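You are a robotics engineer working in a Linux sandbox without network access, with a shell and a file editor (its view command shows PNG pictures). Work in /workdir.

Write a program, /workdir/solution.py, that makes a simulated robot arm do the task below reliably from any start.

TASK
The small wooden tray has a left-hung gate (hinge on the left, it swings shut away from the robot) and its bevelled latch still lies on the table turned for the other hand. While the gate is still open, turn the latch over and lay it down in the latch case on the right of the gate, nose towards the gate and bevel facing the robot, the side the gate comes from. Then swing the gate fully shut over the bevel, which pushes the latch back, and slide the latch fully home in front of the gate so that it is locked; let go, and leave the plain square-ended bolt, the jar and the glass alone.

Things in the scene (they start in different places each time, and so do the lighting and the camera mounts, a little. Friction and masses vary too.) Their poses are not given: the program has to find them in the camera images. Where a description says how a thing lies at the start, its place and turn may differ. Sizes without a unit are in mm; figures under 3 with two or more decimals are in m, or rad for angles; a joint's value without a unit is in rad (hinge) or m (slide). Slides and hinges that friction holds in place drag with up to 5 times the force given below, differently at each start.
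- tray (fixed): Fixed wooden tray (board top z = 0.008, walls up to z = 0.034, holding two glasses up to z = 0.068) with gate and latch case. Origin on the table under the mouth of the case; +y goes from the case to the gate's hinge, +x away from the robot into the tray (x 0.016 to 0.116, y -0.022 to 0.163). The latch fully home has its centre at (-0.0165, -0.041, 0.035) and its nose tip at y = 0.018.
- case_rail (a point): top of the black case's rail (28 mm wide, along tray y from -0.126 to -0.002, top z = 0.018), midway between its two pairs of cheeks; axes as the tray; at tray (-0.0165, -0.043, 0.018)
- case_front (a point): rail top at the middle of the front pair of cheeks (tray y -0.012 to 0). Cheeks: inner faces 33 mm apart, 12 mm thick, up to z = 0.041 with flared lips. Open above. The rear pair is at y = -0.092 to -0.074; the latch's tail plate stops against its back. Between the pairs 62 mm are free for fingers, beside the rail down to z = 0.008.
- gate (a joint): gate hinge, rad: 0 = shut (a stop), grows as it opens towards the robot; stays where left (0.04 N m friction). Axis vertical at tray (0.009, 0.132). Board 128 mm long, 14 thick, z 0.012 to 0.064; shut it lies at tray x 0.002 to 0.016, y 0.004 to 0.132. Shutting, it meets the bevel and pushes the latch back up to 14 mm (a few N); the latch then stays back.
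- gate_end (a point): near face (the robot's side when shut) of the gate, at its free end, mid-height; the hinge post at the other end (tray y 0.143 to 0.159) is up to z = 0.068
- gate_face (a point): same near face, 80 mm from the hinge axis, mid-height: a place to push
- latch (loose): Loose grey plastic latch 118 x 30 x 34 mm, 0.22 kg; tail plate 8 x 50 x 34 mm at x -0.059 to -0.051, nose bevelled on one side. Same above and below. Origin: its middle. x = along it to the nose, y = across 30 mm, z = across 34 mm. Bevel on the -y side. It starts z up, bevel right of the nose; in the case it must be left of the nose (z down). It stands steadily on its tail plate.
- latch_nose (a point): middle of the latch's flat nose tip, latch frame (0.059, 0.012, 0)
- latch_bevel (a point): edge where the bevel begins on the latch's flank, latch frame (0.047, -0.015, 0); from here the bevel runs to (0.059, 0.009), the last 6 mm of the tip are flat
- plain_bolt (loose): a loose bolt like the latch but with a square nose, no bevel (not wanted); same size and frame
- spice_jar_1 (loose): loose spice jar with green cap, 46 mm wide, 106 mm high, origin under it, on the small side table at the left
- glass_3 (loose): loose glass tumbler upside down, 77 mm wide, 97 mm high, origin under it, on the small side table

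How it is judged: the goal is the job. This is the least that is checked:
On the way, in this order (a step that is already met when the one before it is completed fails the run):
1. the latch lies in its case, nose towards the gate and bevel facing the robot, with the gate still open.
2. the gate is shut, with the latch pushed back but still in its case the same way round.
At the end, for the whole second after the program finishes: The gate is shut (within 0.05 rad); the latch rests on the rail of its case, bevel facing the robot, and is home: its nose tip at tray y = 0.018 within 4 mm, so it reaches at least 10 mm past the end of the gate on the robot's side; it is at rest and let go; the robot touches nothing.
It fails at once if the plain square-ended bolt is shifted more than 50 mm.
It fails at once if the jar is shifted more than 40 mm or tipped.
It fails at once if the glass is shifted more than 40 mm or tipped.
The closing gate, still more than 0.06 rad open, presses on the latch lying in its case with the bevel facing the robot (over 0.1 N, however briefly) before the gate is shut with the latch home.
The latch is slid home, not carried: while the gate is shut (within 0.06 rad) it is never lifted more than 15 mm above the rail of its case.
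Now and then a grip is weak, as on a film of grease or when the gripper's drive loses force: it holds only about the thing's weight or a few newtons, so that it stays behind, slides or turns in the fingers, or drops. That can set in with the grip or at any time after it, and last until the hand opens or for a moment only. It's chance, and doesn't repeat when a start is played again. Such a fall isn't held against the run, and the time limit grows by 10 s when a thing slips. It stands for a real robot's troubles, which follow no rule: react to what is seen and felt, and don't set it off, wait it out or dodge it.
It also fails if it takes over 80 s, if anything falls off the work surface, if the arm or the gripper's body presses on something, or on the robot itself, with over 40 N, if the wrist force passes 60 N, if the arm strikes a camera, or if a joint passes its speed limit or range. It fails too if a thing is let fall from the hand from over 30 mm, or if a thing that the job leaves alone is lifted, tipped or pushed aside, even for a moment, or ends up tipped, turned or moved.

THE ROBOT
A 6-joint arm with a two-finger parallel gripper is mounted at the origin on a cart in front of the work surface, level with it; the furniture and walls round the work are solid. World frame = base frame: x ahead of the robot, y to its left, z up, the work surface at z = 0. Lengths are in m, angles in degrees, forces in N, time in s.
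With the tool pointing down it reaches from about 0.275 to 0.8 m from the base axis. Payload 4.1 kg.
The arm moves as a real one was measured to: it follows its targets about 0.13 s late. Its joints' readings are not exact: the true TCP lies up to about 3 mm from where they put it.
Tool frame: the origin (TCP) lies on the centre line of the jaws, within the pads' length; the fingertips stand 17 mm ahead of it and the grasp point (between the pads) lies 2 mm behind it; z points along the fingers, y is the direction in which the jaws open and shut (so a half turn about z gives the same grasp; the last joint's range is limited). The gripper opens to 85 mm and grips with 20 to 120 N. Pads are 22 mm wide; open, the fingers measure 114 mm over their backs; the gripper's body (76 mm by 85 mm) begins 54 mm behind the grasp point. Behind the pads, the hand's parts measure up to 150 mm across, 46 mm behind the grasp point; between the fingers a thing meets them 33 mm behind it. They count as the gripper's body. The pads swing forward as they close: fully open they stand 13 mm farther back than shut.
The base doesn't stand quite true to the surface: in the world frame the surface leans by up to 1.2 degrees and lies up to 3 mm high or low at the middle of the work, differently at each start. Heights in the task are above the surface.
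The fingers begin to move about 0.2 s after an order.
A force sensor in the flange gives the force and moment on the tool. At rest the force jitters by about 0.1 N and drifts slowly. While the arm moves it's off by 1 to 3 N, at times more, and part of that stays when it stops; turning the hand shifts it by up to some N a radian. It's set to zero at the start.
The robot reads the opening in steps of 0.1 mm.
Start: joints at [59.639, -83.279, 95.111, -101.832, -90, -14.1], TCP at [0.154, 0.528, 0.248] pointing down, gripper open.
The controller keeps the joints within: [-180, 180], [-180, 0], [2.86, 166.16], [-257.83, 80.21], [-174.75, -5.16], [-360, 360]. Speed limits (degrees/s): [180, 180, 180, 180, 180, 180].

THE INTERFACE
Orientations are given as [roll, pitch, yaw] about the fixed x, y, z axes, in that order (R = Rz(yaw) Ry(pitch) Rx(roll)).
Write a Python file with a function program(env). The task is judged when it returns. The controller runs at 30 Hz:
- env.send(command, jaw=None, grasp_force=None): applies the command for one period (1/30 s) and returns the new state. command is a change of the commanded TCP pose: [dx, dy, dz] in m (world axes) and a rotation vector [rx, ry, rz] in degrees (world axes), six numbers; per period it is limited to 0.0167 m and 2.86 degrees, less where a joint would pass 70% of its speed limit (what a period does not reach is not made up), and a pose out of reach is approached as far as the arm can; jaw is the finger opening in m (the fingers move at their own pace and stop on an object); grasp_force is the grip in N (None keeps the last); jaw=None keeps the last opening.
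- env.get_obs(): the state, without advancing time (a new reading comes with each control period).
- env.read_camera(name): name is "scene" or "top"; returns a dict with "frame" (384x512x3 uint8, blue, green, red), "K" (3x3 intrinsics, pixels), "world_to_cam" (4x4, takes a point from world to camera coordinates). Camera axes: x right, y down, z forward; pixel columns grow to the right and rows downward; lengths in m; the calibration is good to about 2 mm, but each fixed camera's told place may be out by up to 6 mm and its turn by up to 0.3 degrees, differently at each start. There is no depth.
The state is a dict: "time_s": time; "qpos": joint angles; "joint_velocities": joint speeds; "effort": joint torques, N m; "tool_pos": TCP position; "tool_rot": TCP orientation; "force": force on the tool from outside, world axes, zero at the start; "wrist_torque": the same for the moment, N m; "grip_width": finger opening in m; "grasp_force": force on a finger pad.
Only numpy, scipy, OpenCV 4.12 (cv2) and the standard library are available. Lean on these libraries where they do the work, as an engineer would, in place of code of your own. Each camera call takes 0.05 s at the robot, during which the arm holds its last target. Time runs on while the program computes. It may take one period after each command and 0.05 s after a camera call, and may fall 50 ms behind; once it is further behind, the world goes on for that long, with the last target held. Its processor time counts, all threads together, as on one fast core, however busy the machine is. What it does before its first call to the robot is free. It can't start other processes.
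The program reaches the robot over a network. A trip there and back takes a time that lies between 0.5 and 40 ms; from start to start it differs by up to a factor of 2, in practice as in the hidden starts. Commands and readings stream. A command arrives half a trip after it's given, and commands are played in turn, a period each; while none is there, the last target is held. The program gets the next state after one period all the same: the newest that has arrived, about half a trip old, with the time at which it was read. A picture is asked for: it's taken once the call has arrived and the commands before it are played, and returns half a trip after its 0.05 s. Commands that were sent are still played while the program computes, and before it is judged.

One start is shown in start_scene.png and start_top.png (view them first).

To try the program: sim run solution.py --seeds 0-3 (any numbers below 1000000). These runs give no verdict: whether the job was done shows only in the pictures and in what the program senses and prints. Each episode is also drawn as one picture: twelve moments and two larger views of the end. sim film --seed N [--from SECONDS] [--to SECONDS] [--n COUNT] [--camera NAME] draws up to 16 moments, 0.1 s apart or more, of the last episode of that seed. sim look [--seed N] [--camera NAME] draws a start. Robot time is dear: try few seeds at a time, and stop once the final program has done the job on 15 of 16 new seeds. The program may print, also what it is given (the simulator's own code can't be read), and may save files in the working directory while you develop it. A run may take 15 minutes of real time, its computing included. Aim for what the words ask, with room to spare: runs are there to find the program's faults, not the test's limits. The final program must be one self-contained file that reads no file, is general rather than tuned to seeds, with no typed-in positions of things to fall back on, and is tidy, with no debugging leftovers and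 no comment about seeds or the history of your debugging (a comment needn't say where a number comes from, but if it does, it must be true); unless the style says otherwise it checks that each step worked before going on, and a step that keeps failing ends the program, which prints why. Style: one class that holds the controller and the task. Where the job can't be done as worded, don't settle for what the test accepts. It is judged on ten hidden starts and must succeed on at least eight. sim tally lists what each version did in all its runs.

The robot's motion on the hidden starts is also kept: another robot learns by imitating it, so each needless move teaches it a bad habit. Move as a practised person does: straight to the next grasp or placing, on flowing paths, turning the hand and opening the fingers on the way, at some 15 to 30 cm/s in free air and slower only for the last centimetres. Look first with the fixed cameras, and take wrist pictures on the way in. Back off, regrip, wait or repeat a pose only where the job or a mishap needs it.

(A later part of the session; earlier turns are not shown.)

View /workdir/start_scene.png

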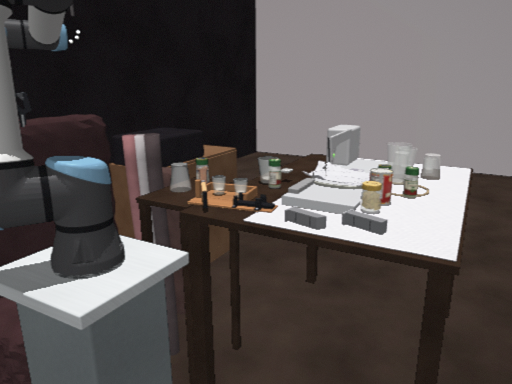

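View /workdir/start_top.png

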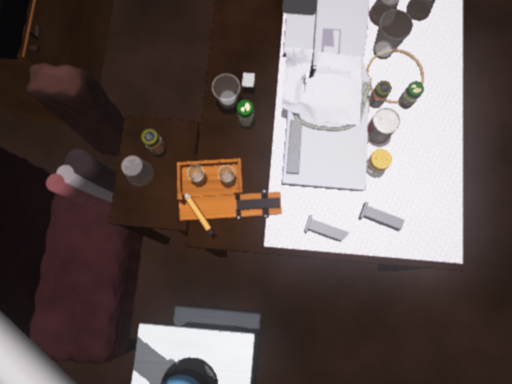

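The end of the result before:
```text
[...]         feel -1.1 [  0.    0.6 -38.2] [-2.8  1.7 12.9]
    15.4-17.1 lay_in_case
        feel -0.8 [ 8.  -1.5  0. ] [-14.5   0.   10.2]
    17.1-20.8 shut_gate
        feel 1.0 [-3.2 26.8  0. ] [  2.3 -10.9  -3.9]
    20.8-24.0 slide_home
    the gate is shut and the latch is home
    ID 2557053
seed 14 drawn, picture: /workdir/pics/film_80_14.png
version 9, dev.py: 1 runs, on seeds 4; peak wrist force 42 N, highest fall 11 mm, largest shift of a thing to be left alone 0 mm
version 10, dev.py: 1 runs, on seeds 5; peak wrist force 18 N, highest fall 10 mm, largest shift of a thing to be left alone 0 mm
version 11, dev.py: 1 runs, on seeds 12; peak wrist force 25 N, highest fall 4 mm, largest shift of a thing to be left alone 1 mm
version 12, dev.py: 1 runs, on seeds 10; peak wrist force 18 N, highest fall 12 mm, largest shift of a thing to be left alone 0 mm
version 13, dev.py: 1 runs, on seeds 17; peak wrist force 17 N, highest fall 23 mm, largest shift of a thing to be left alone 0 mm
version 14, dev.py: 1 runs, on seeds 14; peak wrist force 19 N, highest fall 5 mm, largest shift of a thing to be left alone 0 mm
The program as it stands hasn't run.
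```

```bash
cd /workdir; sed -n '/-- motion/,$p' solution.py; awk 'length>120{print FILENAME": "FNR}' solution.py; wc -l solution.py
```

```text
    # ------------------------------------------------------------------ motion

    def note(self, state):
        self.state, self.width = state, state["grip_width"]
        self.tool = pose(state["tool_pos"], Rotation.from_euler("xyz", state["tool_rot"], degrees=True).as_matrix())
        self.forces.append(np.array(state["force"]))

    def step(self, target):
        """Command a pose for one period, and watch the grip."""
        spin = Rotation.from_matrix(target[:3, :3] @ self.target[:3, :3].T).as_rotvec(degrees=True)
        command = np.r_[target[:3, 3] - self.target[:3, 3], spin]
        self.note(self.env.send(command, jaw=self.jaw, grasp_force=GRIP_FORCE))
        self.target = target
        if self.held is not None:
            self.latch = self.tool @ self.held
            if self.width < self.held_width - 0.005:
                self.held = None
                raise Mishap("the latch slipped out of the fingers")
            self.faltered |= self.grip_is_weak()

    def grip_is_weak(self):
        return self.state["grasp_force"] < 0.75 * GRIP_FORCE

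    @staticmethod
    def nearest_vector(frame, start):
        """A pose as a vector, with the twist that the last joint reaches soonest from `start`."""
        end = to_vector(frame)
        end[5] = min((t for t in end[5] + np.array([-360, 0, 360]) if abs(t) < 200), key=lambda t: abs(t - start[5]))
        return end

    def travel(self, *legs, limit=22):
        """Flow through legs (pose, speed[, opening on that leg]), rounding the corners."""
        samples, openings = [to_vector(self.target)], [self.jaw]
        for goal, speed, *opening in legs:
            start, end = samples[-1], self.nearest_vector(goal, samples[-1])
            seconds = max(np.linalg.norm((end - start)[:3]) / speed, np.linalg.norm((end - start)[3:]) / TURN_RATE)
            count = max(int(np.ceil(seconds * RATE)), 1)
            samples += list(np.linspace(start, end, count + 1)[1:])
            openings += (opening or openings[-1:]) * count
        window = np.hanning(11)
        path = convolve1d(np.pad(samples, ((3, 4), (0, 0)), "edge"), window / window.sum(), axis=0, mode="nearest")
        rest, faltered = np.mean(self.forces, 0), self.faltered
        for vector, self.jaw in zip(path, openings[:1] * 7 + openings):
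            self.step(from_vector(vector))
            force = self.forces[-1]
            if np.linalg.norm(force - rest) > limit and force @ force > rest @ rest:
                self.halt()
                raise Mishap("the hand met something on its way")
            if self.faltered and not faltered:
                raise Shifted("the grip has given way")

    def halt(self):
        """Take back the part of the command that the arm has not yet followed."""
        start, end = to_vector(self.target), self.nearest_vector(self.tool, to_vector(self.target))
        count = int(max(np.linalg.norm((end - start)[:3]) / 0.012, np.linalg.norm((end - start)[3:]) / 2.5)) + 1
        for vector in np.linspace(start, end, count + 1)[1:]:
            self.step(from_vector(vector))

    def settle(self):
        """Let the arm catch up in free air; make up for what the controller has cut off."""
        goal = self.target
        for _ in range(3):
            for _ in range(12):
                if np.linalg.norm(self.tool[:3, 3] - goal[:3, 3]) < 0.0012 and angle_between(self.tool, goal) < 0.5:
                    return
                self.step(goal)
            self.target = self.tool.copy()
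            self.travel((goal, NEAR))
        raise Failure("the arm cannot reach the pose that the job needs")

    def feel(self, goal, direction, beyond, force, speed, give=np.zeros(3)):
        """Advance along `direction` until `force` resists, creeping from just before the goal.

        The hand lines up with the goal as it sets off, and yields to side forces along `give`.
        Returns how far past the goal the contact came, or None if there was none within `beyond`.
        """
        rest, start = np.mean(self.forces, 0), to_vector(self.target)
        depth = (self.target - goal)[:3, 3] @ direction
        misfit = start - self.nearest_vector(moved(goal, depth * direction), start)
        line, pace, waited = self.nearest_vector(goal, start), 0, 0
        while waited < 5:
            pace = min(pace + 0.012, 0.02 if self.faltered else speed, CREEP + 6 * max(-depth - 0.003, 0))
            depth = min(depth + pace / RATE, beyond)
            waited += depth >= beyond
            misfit *= 0.65
            side = (self.forces[-1] - rest) @ give
            line[:3] += give * np.sign(side) * np.clip(abs(side) - 2, 0, 8) * 0.05 * MM
            self.step(moved(from_vector(line + misfit), depth * direction))
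            if (rest - self.forces[-1]) @ direction > force:
                reached = (self.tool - goal)[:3, 3] @ direction
                self.step(moved(self.target, (reached - depth) * direction))
                return reached
        return None

    def grip(self, thickness):
        """Shut the fingers on the latch; take a fresh hold if they come down weakly."""
        for _ in range(3):
            self.jaw = 0.0
            widths = deque(maxlen=3)
            for count in range(45):
                self.step(self.target)
                widths.append(self.width)
                if count > 10 and np.ptp(widths) < 0.0003:
                    break
            if abs(self.width - thickness) > 0.003:
                raise Mishap(f"the fingers shut to {self.width / MM:.0f} mm")
            if not self.grip_is_weak():
                self.held, self.held_width = np.linalg.inv(self.tool) @ self.latch, self.width
                self.held[1, 3], self.faltered = 0, False
                return
            print("the grip is weak")
            self.release(thickness + 0.008)
        raise Failure("the fingers do not grip firmly")

    def release(self, opening):
        self.held, self.faltered, self.jaw = None, False, opening
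        free = min(self.width + 0.008, opening - 0.002)
        for _ in range(30):
            if self.width >= free:
                return
            self.step(self.target)
        raise Failure("the fingers do not open")

    # ------------------------------------------------------------------ the task

    def standing(self):
        return self.latch[2, 0] > 0.9

    def choose_grasp(self):
        """The grasp that can lay the latch in its case if it is within reach, else one to stand it up.

        Returns the tool pose in the latch's frame, the thickness gripped and the opening to come in with.
        """
        for side in (Z, -Z, Y, -Y):
            jaw_axis = np.cross(side, X)
            ahead = turn(jaw_axis, -LEAN) @ side
            place = 0.002 * ahead - (0.006 if self.standing() else 0.010) * side
            grasp = min((pose(place, np.c_[np.cross(y, ahead), y, ahead]) for y in (jaw_axis, -jaw_axis)),
                        key=lambda frame: abs(to_vector(self.latch @ frame)[5]))
            tool = self.latch @ grasp
            if (-tool[2, 2] < np.cos(np.radians(MAX_TILT)) or abs(tool[2, 1]) > 0.7 or tool[0, 2] < -0.6
                    or not 0.25 < np.hypot(*apply(tool, -0.26 * Z)[:2]) < 0.87):
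                continue
            thickness = 0.030 if side[2] else 0.034
            room = self.room_above(tool[2, 3] - 0.02)
            for slide in (0, 0.01, -0.01, 0.02, -0.02, 0.035):
                slid = moved(grasp, slide * X)
                clearance, opening = self.best_opening(self.latch @ slid, thickness, room)
                if clearance >= 0.002:
                    return slid, thickness, opening
        raise Failure("the latch lies where the hand cannot take it")

    def best_opening(self, tool, thickness, room):
        """The clearance and opening at which the fingers share the room between the latch and its neighbours."""
        def clearance(opening):
            back = opening / MM / 2 + 14.5
            return min(self.on_map(room, apply(tool, box(-11, 11, -back, back, -15, 17))).min() - 0.002,
                       (opening - thickness) / 2)

        return max((clearance(opening), opening) for opening in thickness + np.arange(0.008, 0.027, 0.002))

    def pick_up(self):
        """Come in over the latch, correct the aim on the way and grip it."""
        hold, thickness, opening = self.choose_grasp()
        grasp = self.latch @ hold
        back = -0.05 * grasp[:3, 2] if self.standing() else 0.045 * Z
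        hover = moved(grasp, back)
        here, there = to_vector(self.target), to_vector(hover)
        legs = [(hover, CARRY, opening)]
        if np.linalg.norm((here - there)[:2]) > 0.06:
            via = (here + there) / 2
            via[:2] *= max(0.4 / np.hypot(*via[:2]), 1)
            via[2] = max(via[2] + 0.02, 0.16 if self.standing() else 0.11)
            entry = moved(hover, (0.07 if self.standing() else 0.02) * Z)
            legs = [(from_vector(via), FAST, opening), (entry, FAST)] + legs
        self.travel(*legs)
        self.settle()
        self.sight_hand()
        grasp = self.latch @ hold
        self.travel((moved(grasp, 0.8 * back), NEAR), (grasp, 0.08), limit=9)
        self.grip(thickness)

    def swing_over(self):
        """Swing the open hand over the nose of the standing latch and grip it from the other side."""
        hold, thickness, _ = self.choose_grasp()
        grasp, centre = self.latch @ hold, self.latch[:3, 3]
        here, there = to_vector(self.target), to_vector(grasp)
        if grasp[:3, 1] @ self.target[:3, 1] < 0.98:
            above = pose(centre + 0.1 * Z, self.target[:3, :3])
            self.travel((above, CARRY), (pose(above[:3, 3], grasp[:3, :3]), CARRY))
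            self.pick_up()
            return
        legs = []
        for share, out, up in ((0.21, 0.033, 0.026), (0.5, 0.033, 0.038), (0.79, 0.033, 0.026)):
            frame = from_vector(here + share * (there - here))
            legs.append((pose(centre - out * frame[:3, 2] * (1, 1, 0) + up * Z, frame[:3, :3]), CARRY))
        self.travel(*legs, (grasp, NEAR))
        self.grip(thickness)

    def case_pose(self):
        return self.tray @ pose(HOME - SHORT_OF_HOME * Y, IN_CASE)

    def fits_case(self):
        """Whether the latch, held as it is, can be laid down with the fingers between the cheeks."""
        tool = np.linalg.inv(self.tray) @ self.case_pose() @ np.linalg.inv(self.held)
        if -tool[2, 2] < np.cos(np.radians(LEAN + 12)):
            return False
        fingers = apply(tool, [(x, 0, z) for x in (-0.011, 0.011) for z in np.linspace(-0.03, 0.017, 12)])
        low = fingers[fingers[:, 2] < 0.047]
        return fingers[:, 2].min() > 0.011 and np.all((low[:, 1] > -0.072) & (low[:, 1] < -0.015))

    def resting_rotation(self):
        """How to put the held latch on the table: standing if the hand can, else lying."""
        lying = self.tray[:3, :3] @ IN_CASE
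        if abs(self.held[1, 2]) > 0.5:
            others = [lying @ turn(Z, yaw) @ turn(X, roll) for yaw in (0, 180) for roll in (90, -90)]
        else:
            others = [lying, lying @ turn(Y, 180)]
        upright = lying @ turn(Y, 90)
        tool = pose(0.059 * Z, upright) @ np.linalg.inv(self.held)
        if -tool[2, 2] > np.cos(np.radians(MAX_TILT + 6)) and tool[2, 3] > 0.035:
            return upright
        return min(others, key=lambda way: angle_between(way @ self.held[:3, :3].T, DOWN))

    def carry(self, place, margin=0.016):
        """Take the held latch to a pose, no higher than it takes to clear what is on the way."""
        goal = place @ np.linalg.inv(self.held)
        heights = cv2.dilate(self.obstacle_map(), np.ones((7, 7), np.uint8))
        shape = apply(self.held, self.edges[0])
        here = to_vector(self.target)
        path = np.linspace(here, self.nearest_vector(goal, here), 13)
        needed = []
        for vector in path:
            points = apply(from_vector(vector), shape)
            ground = np.maximum(self.on_map(heights, points), self.floor_height(vector[:3]))
            needed.append(vector[2] + max((ground + margin - points[:, 2]).max(), 0))
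        needed = np.maximum(needed, np.r_[needed[1:], 0])
        path[:, 2] = np.minimum(np.maximum.accumulate(needed), np.maximum.accumulate(needed[::-1])[::-1])
        self.travel((from_vector(path[0]), NEAR), *[(from_vector(v), CARRY) for v in path[2:-1:2]], (goal, CARRY))
        self.settle()

    def put_down(self):
        """Carry the latch to its case if this grip can, else to the table. True for the case."""
        for _ in range(5):
            to_case = self.fits_case()
            place = self.case_pose() if to_case else self.free_spot(self.resting_rotation())
            doubt = 0.035 if self.faltered else 0
            try:
                self.carry(moved(place, ((0.039 if to_case else 0.015) + doubt) * Z), 0.016 + doubt)
                self.sight_held_latch()
                place = self.case_pose() if to_case else place
                latch = self.tool @ self.held
                if (to_case != self.fits_case() or angle_between(latch, place) > 5
                        or to_case and np.linalg.norm((latch - place)[:2, 3]) > 0.01):
                    print("the latch has moved in the fingers")
                    continue
                if to_case:
                    self.lay_in_case()
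                else:
                    self.set_on_table(place)
                return to_case
            except Shifted as shift:
                print(shift)
                for _ in range(6):  # the arm comes to a stop
                    self.step(self.target)
                if self.grip_is_weak():
                    raise Mishap("the grip is too weak to carry the latch") from shift
                self.faltered = True
        raise Mishap("the latch cannot be put down with this grip")

    def set_on_table(self, place):
        place = moved(place, (self.floor_height(place[:3, 3]) - apply(place, self.edges[0])[:, 2].min()) * Z)
        place[:2, 3] = (self.target @ self.held)[:2, 3]
        miss = self.feel(place @ np.linalg.inv(self.held), -Z, 0.012, 4, 0.04)
        if miss is not None and miss < -0.008 and not self.grip_is_weak():
            raise Shifted("the latch touched down too soon")
        doubtful = miss is None or self.faltered
        self.release(OPEN)
        if doubtful or not self.standing():
            raise Mishap("the latch is not sure to stand")
        self.latch[2, 3] = np.clip(self.latch[2, 3], place[2, 3] - 0.002, place[2, 3] + 0.002)

    def lay_in_case(self):
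        miss = self.feel(self.case_pose() @ np.linalg.inv(self.held), -Z, 0.005, 6, 0.038, give=self.tray[:3, 0])
        if miss is not None and miss < -0.005 and not self.grip_is_weak():
            raise Shifted("the latch caught on the case")
        doubtful = miss is None or self.faltered
        self.release(AJAR)
        if doubtful:
            raise Mishap("the latch is not sure to lie on the rail")

    def lower_and_let_go(self):
        """Bring a latch that is badly held down to the table."""
        if not self.grip_is_weak():
            self.carry(moved(self.free_spot(self.resting_rotation()), 0.03 * Z), 0.03)
        elif self.on_map(self.room_above(-0.5), apply(self.latch, self.edges[0])).min() < 0.01:
            spot = self.free_spot(self.latch[:3, :3])
            self.travel((moved(self.target, (spot - self.latch)[:3, 3] * (1, 1, 0)), CARRY))
        height = self.floor_height(self.latch[:3, 3]) + (0.056 if self.latch[2, 0] > 0.96 else 0.026)
        self.feel(moved(self.target, min(height - self.target[2, 3], 0) * Z), -Z, 0, 6, 0.03)

    def recover(self):
        """Get the hand free and out of the cameras' way, and find the latch again."""
        if self.held is not None:
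            self.lower_and_let_go()
        self.release(max(AJAR, self.jaw))
        for aside in (0.34, 0.55):
            rise = moved(self.target, max(0.15 - self.target[2, 3], 0) * Z)
            self.travel((rise, 0.15), (pose((0.42, min(self.latch[1, 3] + aside, 0.25), 0.19), DOWN), FAST))
            self.settle()
            score, latch = self.find_loose_latch()
            if score > 0.2:
                self.latch = latch
                return
        raise Failure("the latch is lost from sight")

    def short_of_home(self):
        """How far behind its home the latch lies, or None unless it lies in its case the right way round."""
        latch = np.linalg.inv(self.tray) @ self.latch
        x, y, z = latch[:3, 3] - HOME
        seated = angle_between(latch, IN_CASE) < 10 and abs(x) < 0.005 and -0.03 < y < 0.005 and abs(z) < 0.005
        return -y if seated else None

    def seat_latch(self):
        """Bring the latch into its case, turned over, from however it lies."""
        for attempt in range(6):
            try:
                if attempt:
                    self.recover()
                    short = self.short_of_home()
                    if short is not None and (short < 0.007 or self.slide_home(short)):
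                        return
                self.pick_up()
                for _ in range(3):
                    if self.put_down():
                        return
                    self.swing_over()
            except Mishap as mishap:
                print(mishap)
        raise Failure("the latch could not be laid in its case")

    def fingertips_at(self, point):
        """The tool pose, pointing down, that puts the shut fingers' tips at a point of the tray."""
        return min((self.tray @ pose(point + 0.017 * Z, turn(Z, twist) @ DOWN) for twist in (0, 180)),
                   key=lambda frame: angle_between(frame, self.target))

    def shut_gate(self):
        """Push the gate round its hinge with the back of the shut fingers, up to its stop."""
        def pushing(degrees, height=0.045):
            return self.fingertips_at(apply(gate_frame(degrees), (-0.019, -0.083, height)))

        start = max(self.gate_angle + 13, 20)
        clear = pushing(start, 0.082)
        self.travel((moved(self.target, max(clear[2, 3] - 0.012 - self.target[2, 3], 0) * Z), 0.15),
                    (clear, CARRY, 0.0), (pushing(start, 0.05), 0.15),
                    *[(pushing(a), NEAR if a > 18 else 0.05) for a in np.linspace(start - 6, 6, 9)])
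        for force in (7, 16):
            miss = self.feel(pushing(0), self.tray[:3, 0], 0.008, force, 0.03)
            if miss is not None and miss > -0.005:
                self.gate_angle = 0
                return
        raise Failure("the gate does not come to its stop")

    def slide_home(self, short=0.014):
        """Push on the tail plate until it meets the rear cheeks. True if it got there."""
        home = np.array([HOME[0], HOME[1] - 0.059 - 0.011, 0.028])
        behind = home - (short + 0.012) * Y
        away = moved(self.target, -0.006 * self.tray[:3, 0])
        above = self.fingertips_at(behind + 0.042 * Z)
        self.travel((away, NEAR), (moved(away, max(above[2, 3] - away[2, 3], 0) * Z), 0.15), (above, FAST, 0.0),
                    (self.fingertips_at(behind), 0.15), limit=30)
        miss = self.feel(self.fingertips_at(home), self.tray[:3, 1], 0.006, 8, 0.05)
        away = moved(self.target, -0.008 * self.tray[:3, 1])
        self.travel((away, NEAR), (moved(away, 0.055 * Z), CARRY))
        return miss is not None and miss > -0.004

    def run(self):
        try:
            self.survey()
            self.seat_latch()
            for _ in range(2):
                self.shut_gate()
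                if self.slide_home():
                    print("the gate is shut and the latch is home")
                    return
                print("the latch did not stop at its home")
            raise Failure("the latch does not slide home")
        except (Failure, Mishap) as reason:
            print(f"stopped: {reason}")


def program(env):
    LatchJob(env).run()
1067 solution.py
```

```bash
cd /workdir; sed -i 's/lower_and_let_go/lower_to_table/; s/self.edges\[0\])).min() < 0.01:/self.edges[0])).min() == 0:/; s/for force in (7, 16)/for force in (7, 12)/' solution.py; sim run solution.py --seeds 200-207 | tee f1.log | grep -v -e printed -e drawn | sed 's/peaks (.*)://'
```

```text
seed 200: ran (31.64 s, 1.86 s of it while the program computed)
   {'wrist_N': 21.56, 'joint_speed': 0.46}
    gate open by 55 degrees; bevels of 10.9 and -0.5 mm
    the grip has given way
    the grip is too weak to carry the latch
    the gate is shut and the latch is home
seed 201: ran (31.13 s, 1.48 s of it while the program computed)
   {'wrist_N': 17.78, 'joint_speed': 0.55}
    gate open by 56 degrees; bevels of 12.5 and 0.2 mm
    the grip has given way
    the grip is too weak to carry the latch
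    the gate is shut and the latch is home
seed 202: ran (23.23 s, 0.81 s of it while the program computed)
   {'wrist_N': 20.69, 'joint_speed': 0.54}
    gate open by 49 degrees; bevels of 12.6 and -0.0 mm
    the gate is shut and the latch is home
seed 203: ran (24.08 s, 1.3 s of it while the program computed)
   {'wrist_N': 21.04, 'joint_speed': 0.54}
    gate open by 50 degrees; bevels of 13.0 and 1.3 mm
    the gate is shut and the latch is home
seed 204: ran (23.53 s, 1.19 s of it while the program computed)
   {'wrist_N': 18.94, 'joint_speed': 0.48}
    gate open by 43 degrees; bevels of 12.1 and -0.7 mm
    the gate is shut and the latch is home
seed 205: ran (23.46 s, 0.93 s of it while the program computed)
   {'wrist_N': 21.11, 'joint_speed': 0.49}
    gate open by 52 degrees; bevels of 11.7 and 0.5 mm
    the gate is shut and the latch is home
seed 206: ran (24.02 s, 1.14 s of it while the program computed)
   {'wrist_N': 18.72, 'joint_speed': 0.59}
    gate open by 60 degrees; bevels of 13.1 and 1.0 mm
    the gate is shut and the latch is home
seed 207: ran (32.06 s, 1.82 s of it while the program computed)
   {'wrist_N': 22.1, 'joint_speed': 0.52}
    gate open by 59 degrees; bevels of 11.2 and -1.5 mm
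    the grip has given way
    the grip is too weak to carry the latch
    the gate is shut and the latch is home
8 run
```

```bash
cd /workdir; sim run solution.py --seeds 208-215 | tee f2.log | grep -v -e printed -e drawn | sed 's/peaks (.*)://'; sim tally | tail -11; python3 - <<'E'
import re,cv2,numpy as np
T=[]
for s,f in re.findall(r'seed (\d+) drawn, picture: (\S+)',open('f1.log').read()+open('f2.log').read()):
    im=cv2.imread(f);t=cv2.resize(np.hstack([im[845:965,190:350],im[850:970,790:1030]]),None,fx=2.4,fy=2.4,interpolation=cv2.INTER_CUBIC);cv2.putText(t,s,(5,20),0,.7,(0,255,0),2);T.append(t)
print(len(T));T+=[T[0]*0]*(len(T)%2)
cv2.imwrite('z.png',np.vstack([np.hstack(T[i:i+2]) for i in range(0,len(T),2)]))
E
```

View /workdir/z.png

```text
seed 208: ran (23.82 s, 1.42 s of it while the program computed)
   {'wrist_N': 20.55, 'joint_speed': 0.46}
    gate open by 61 degrees; bevels of 10.6 and -1.0 mm
    the gate is shut and the latch is home
seed 209: ran (31.03 s, 1.45 s of it while the program computed)
   {'wrist_N': 20.27, 'joint_speed': 0.44}
    gate open by 45 degrees; bevels of 12.8 and -0.8 mm
    the grip has given way
    the grip is too weak to carry the latch
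    the gate is shut and the latch is home
seed 210: ran (23.67 s, 1.19 s of it while the program computed)
   {'wrist_N': 21.21, 'joint_speed': 0.52}
    gate open by 44 degrees; bevels of 12.9 and 2.0 mm
    the gate is shut and the latch is home
seed 211: ran (23.41 s, 1.22 s of it while the program computed)
   {'wrist_N': 22.45, 'joint_speed': 0.57}
    gate open by 49 degrees; bevels of 12.9 and 0.3 mm
    the gate is shut and the latch is home
seed 212: ran (23.49 s, 1.21 s of it while the program computed)
   {'wrist_N': 23.16, 'joint_speed': 0.65}
    gate open by 47 degrees; bevels of 10.7 and -7.7 mm
    the gate is shut and the latch is home
seed 213: ran (23.42 s, 1.45 s of it while the program computed)
   {'wrist_N': 22.44, 'joint_speed': 0.49}
    gate open by 51 degrees; bevels of 10.4 and -1.1 mm
    the gate is shut and the latch is home
seed 214: ran (24.59 s, 1.55 s of it while the program computed)
   {'wrist_N': 19.84, 'joint_speed': 0.69}
    gate open by 52 degrees; bevels of 9.9 and -0.3 mm
    the gate is shut and the latch is home
seed 215: ran (23.47 s, 0.99 s of it while the program computed)
   {'wrist_N': 19.55, 'joint_speed': 0.65}
    gate open by 53 degrees; bevels of 13.7 and 0.7 mm
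    the gate is shut and the latch is home
8 run
version 5, dev.py: 8 runs, on seeds 6-7,9,18,20,25,35,40; peak wrist force 24 N, highest fall 1 mm, largest shift of a thing to be left alone 0 mm
version 6, dev.py: 12 runs, on seeds 100-111; peak wrist force 25 N, highest fall 0 mm, largest shift of a thing to be left alone 0 mm
version 7, dev.py: 1 runs, on seeds 1; peak wrist force 18 N, highest fall 8 mm, largest shift of a thing to be left alone 0 mm
version 8, dev.py: 1 runs, on seeds 3; peak wrist force 23 N, highest fall 2 mm, largest shift of a thing to be left alone 0 mm
version 9, dev.py: 1 runs, on seeds 4; peak wrist force 42 N, highest fall 11 mm, largest shift of a thing to be left alone 0 mm
version 10, dev.py: 1 runs, on seeds 5; peak wrist force 18 N, highest fall 10 mm, largest shift of a thing to be left alone 0 mm
version 11, dev.py: 1 runs, on seeds 12; peak wrist force 25 N, highest fall 4 mm, largest shift of a thing to be left alone 1 mm
version 12, dev.py: 1 runs, on seeds 10; peak wrist force 18 N, highest fall 12 mm, largest shift of a thing to be left alone 0 mm
version 13, dev.py: 1 runs, on seeds 17; peak wrist force 17 N, highest fall 23 mm, largest shift of a thing to be left alone 0 mm
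version 14, dev.py: 1 runs, on seeds 14; peak wrist force 19 N, highest fall 5 mm, largest shift of a thing to be left alone 0 mm
version 15, solution.py as it stands: 16 runs, on seeds 200-215; peak wrist force 23 N, highest fall 0 mm, largest shift of a thing to be left alone 0 mm
16
```

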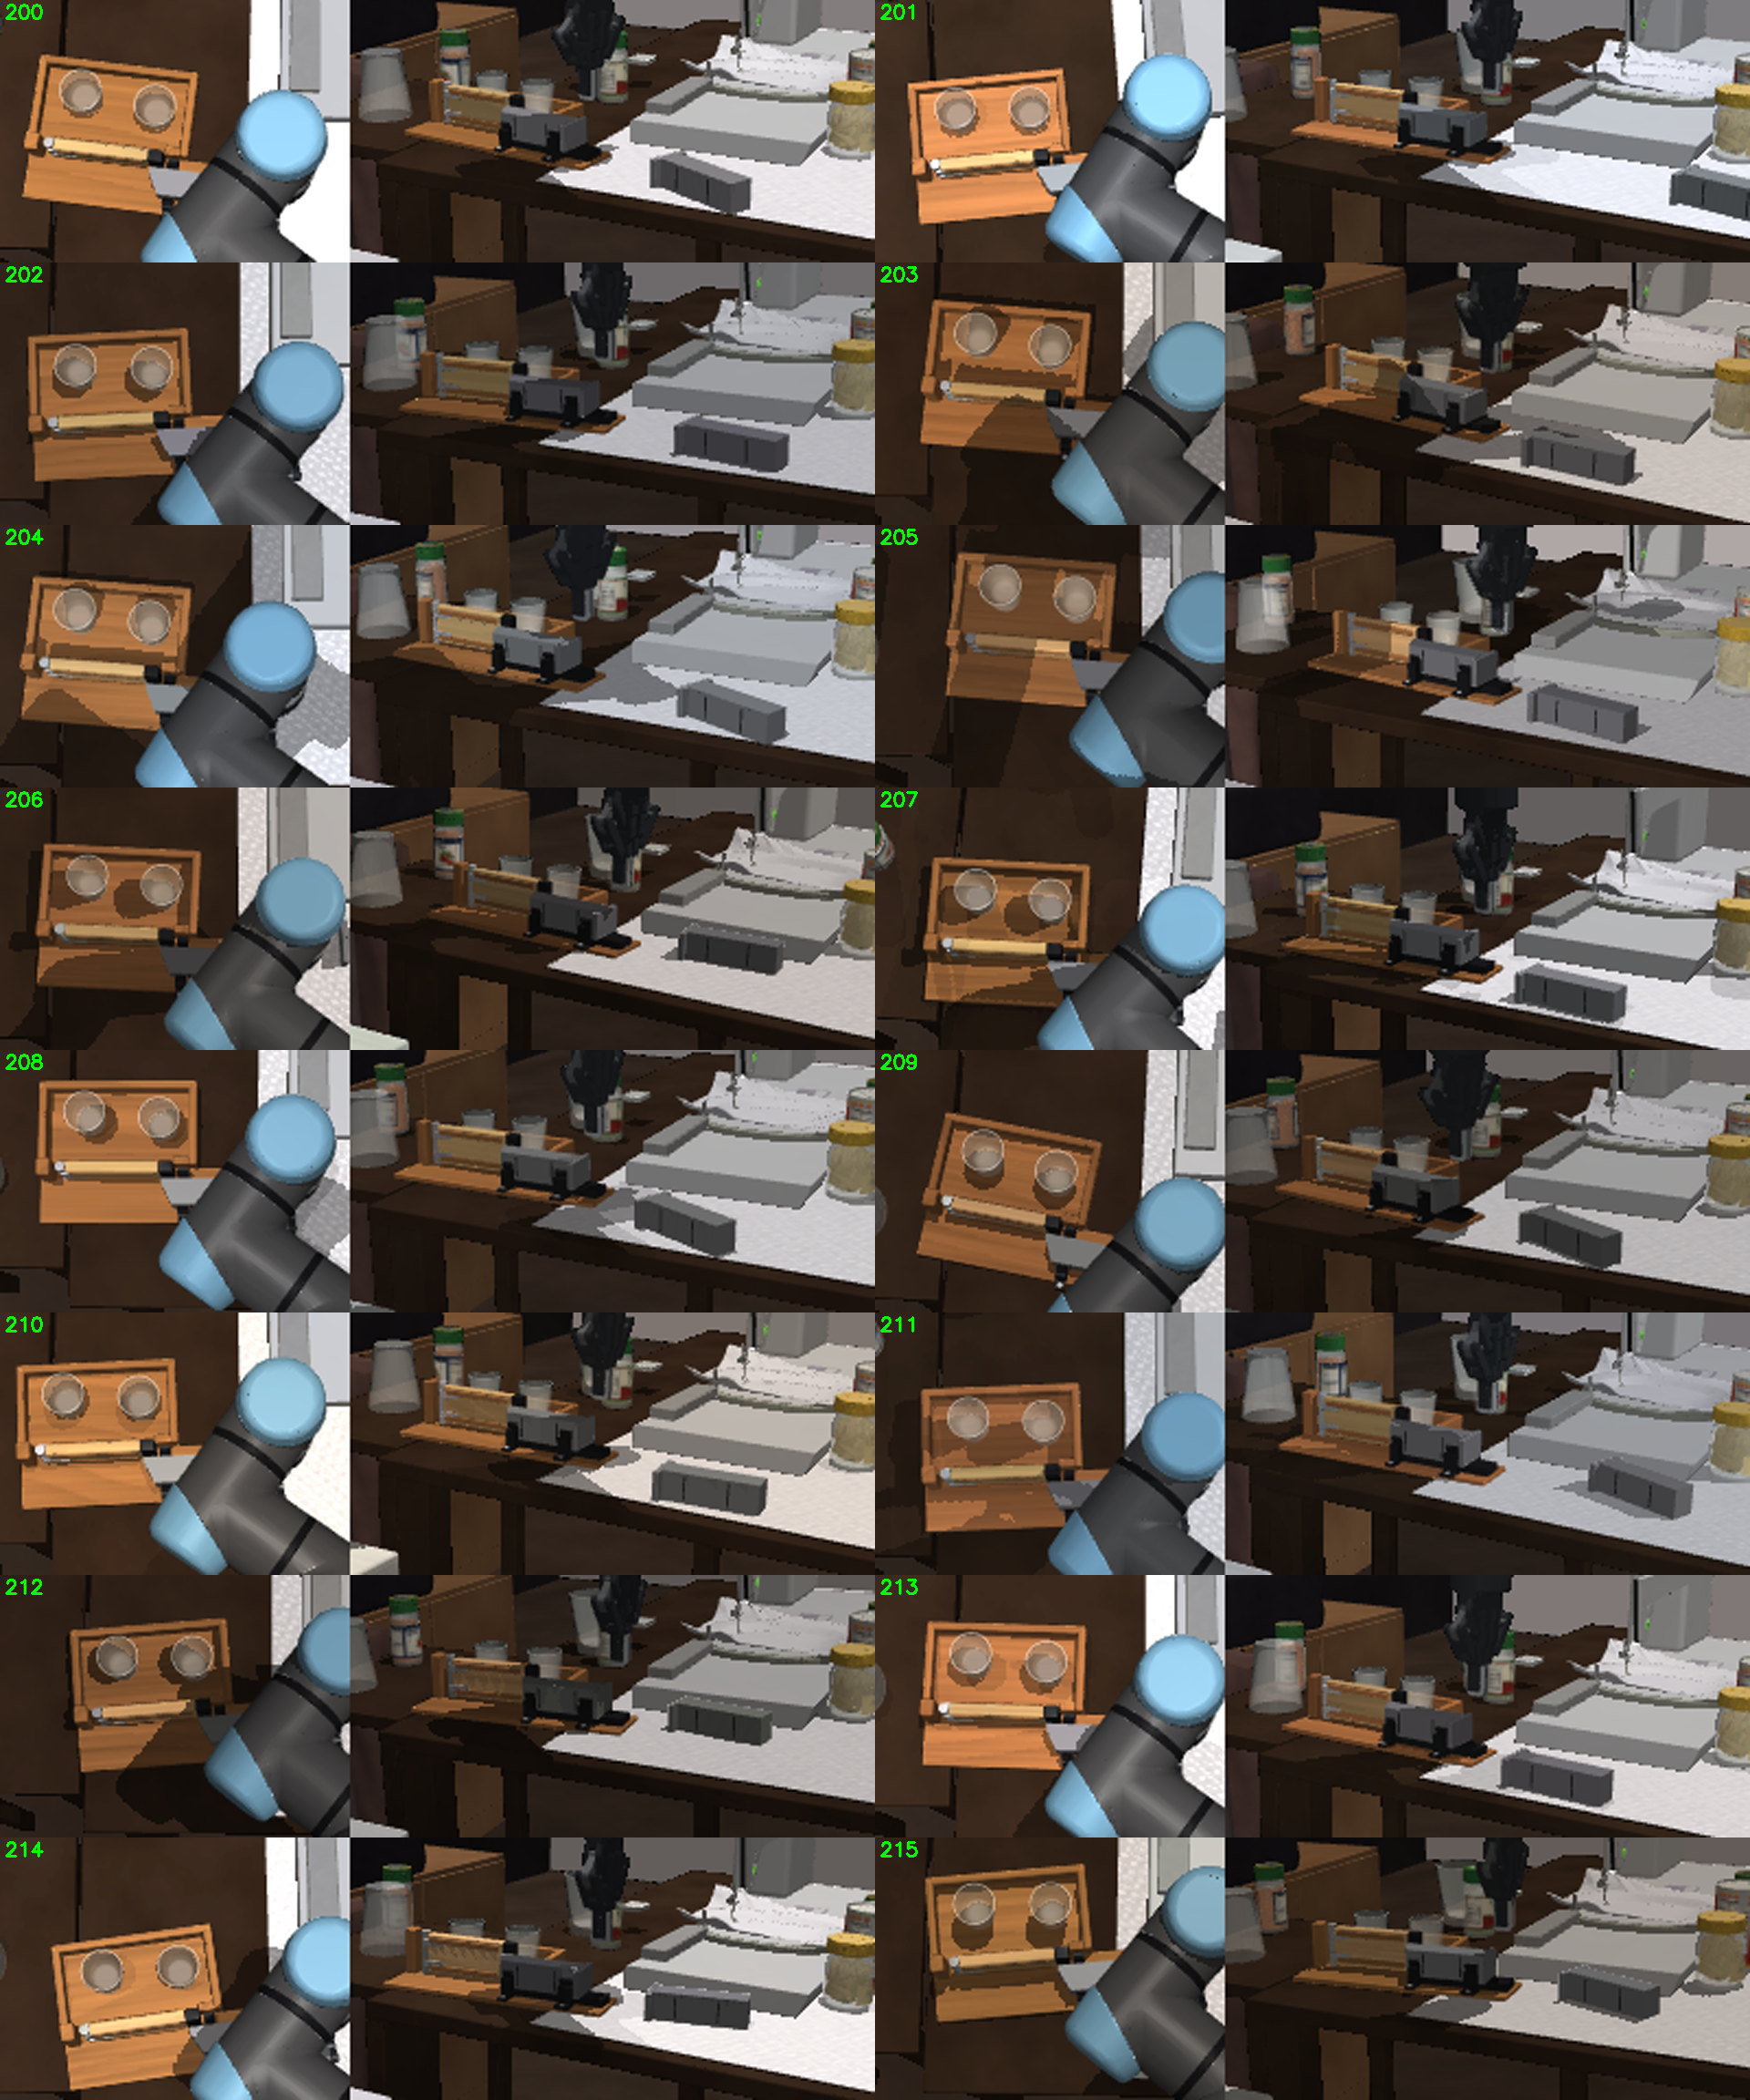

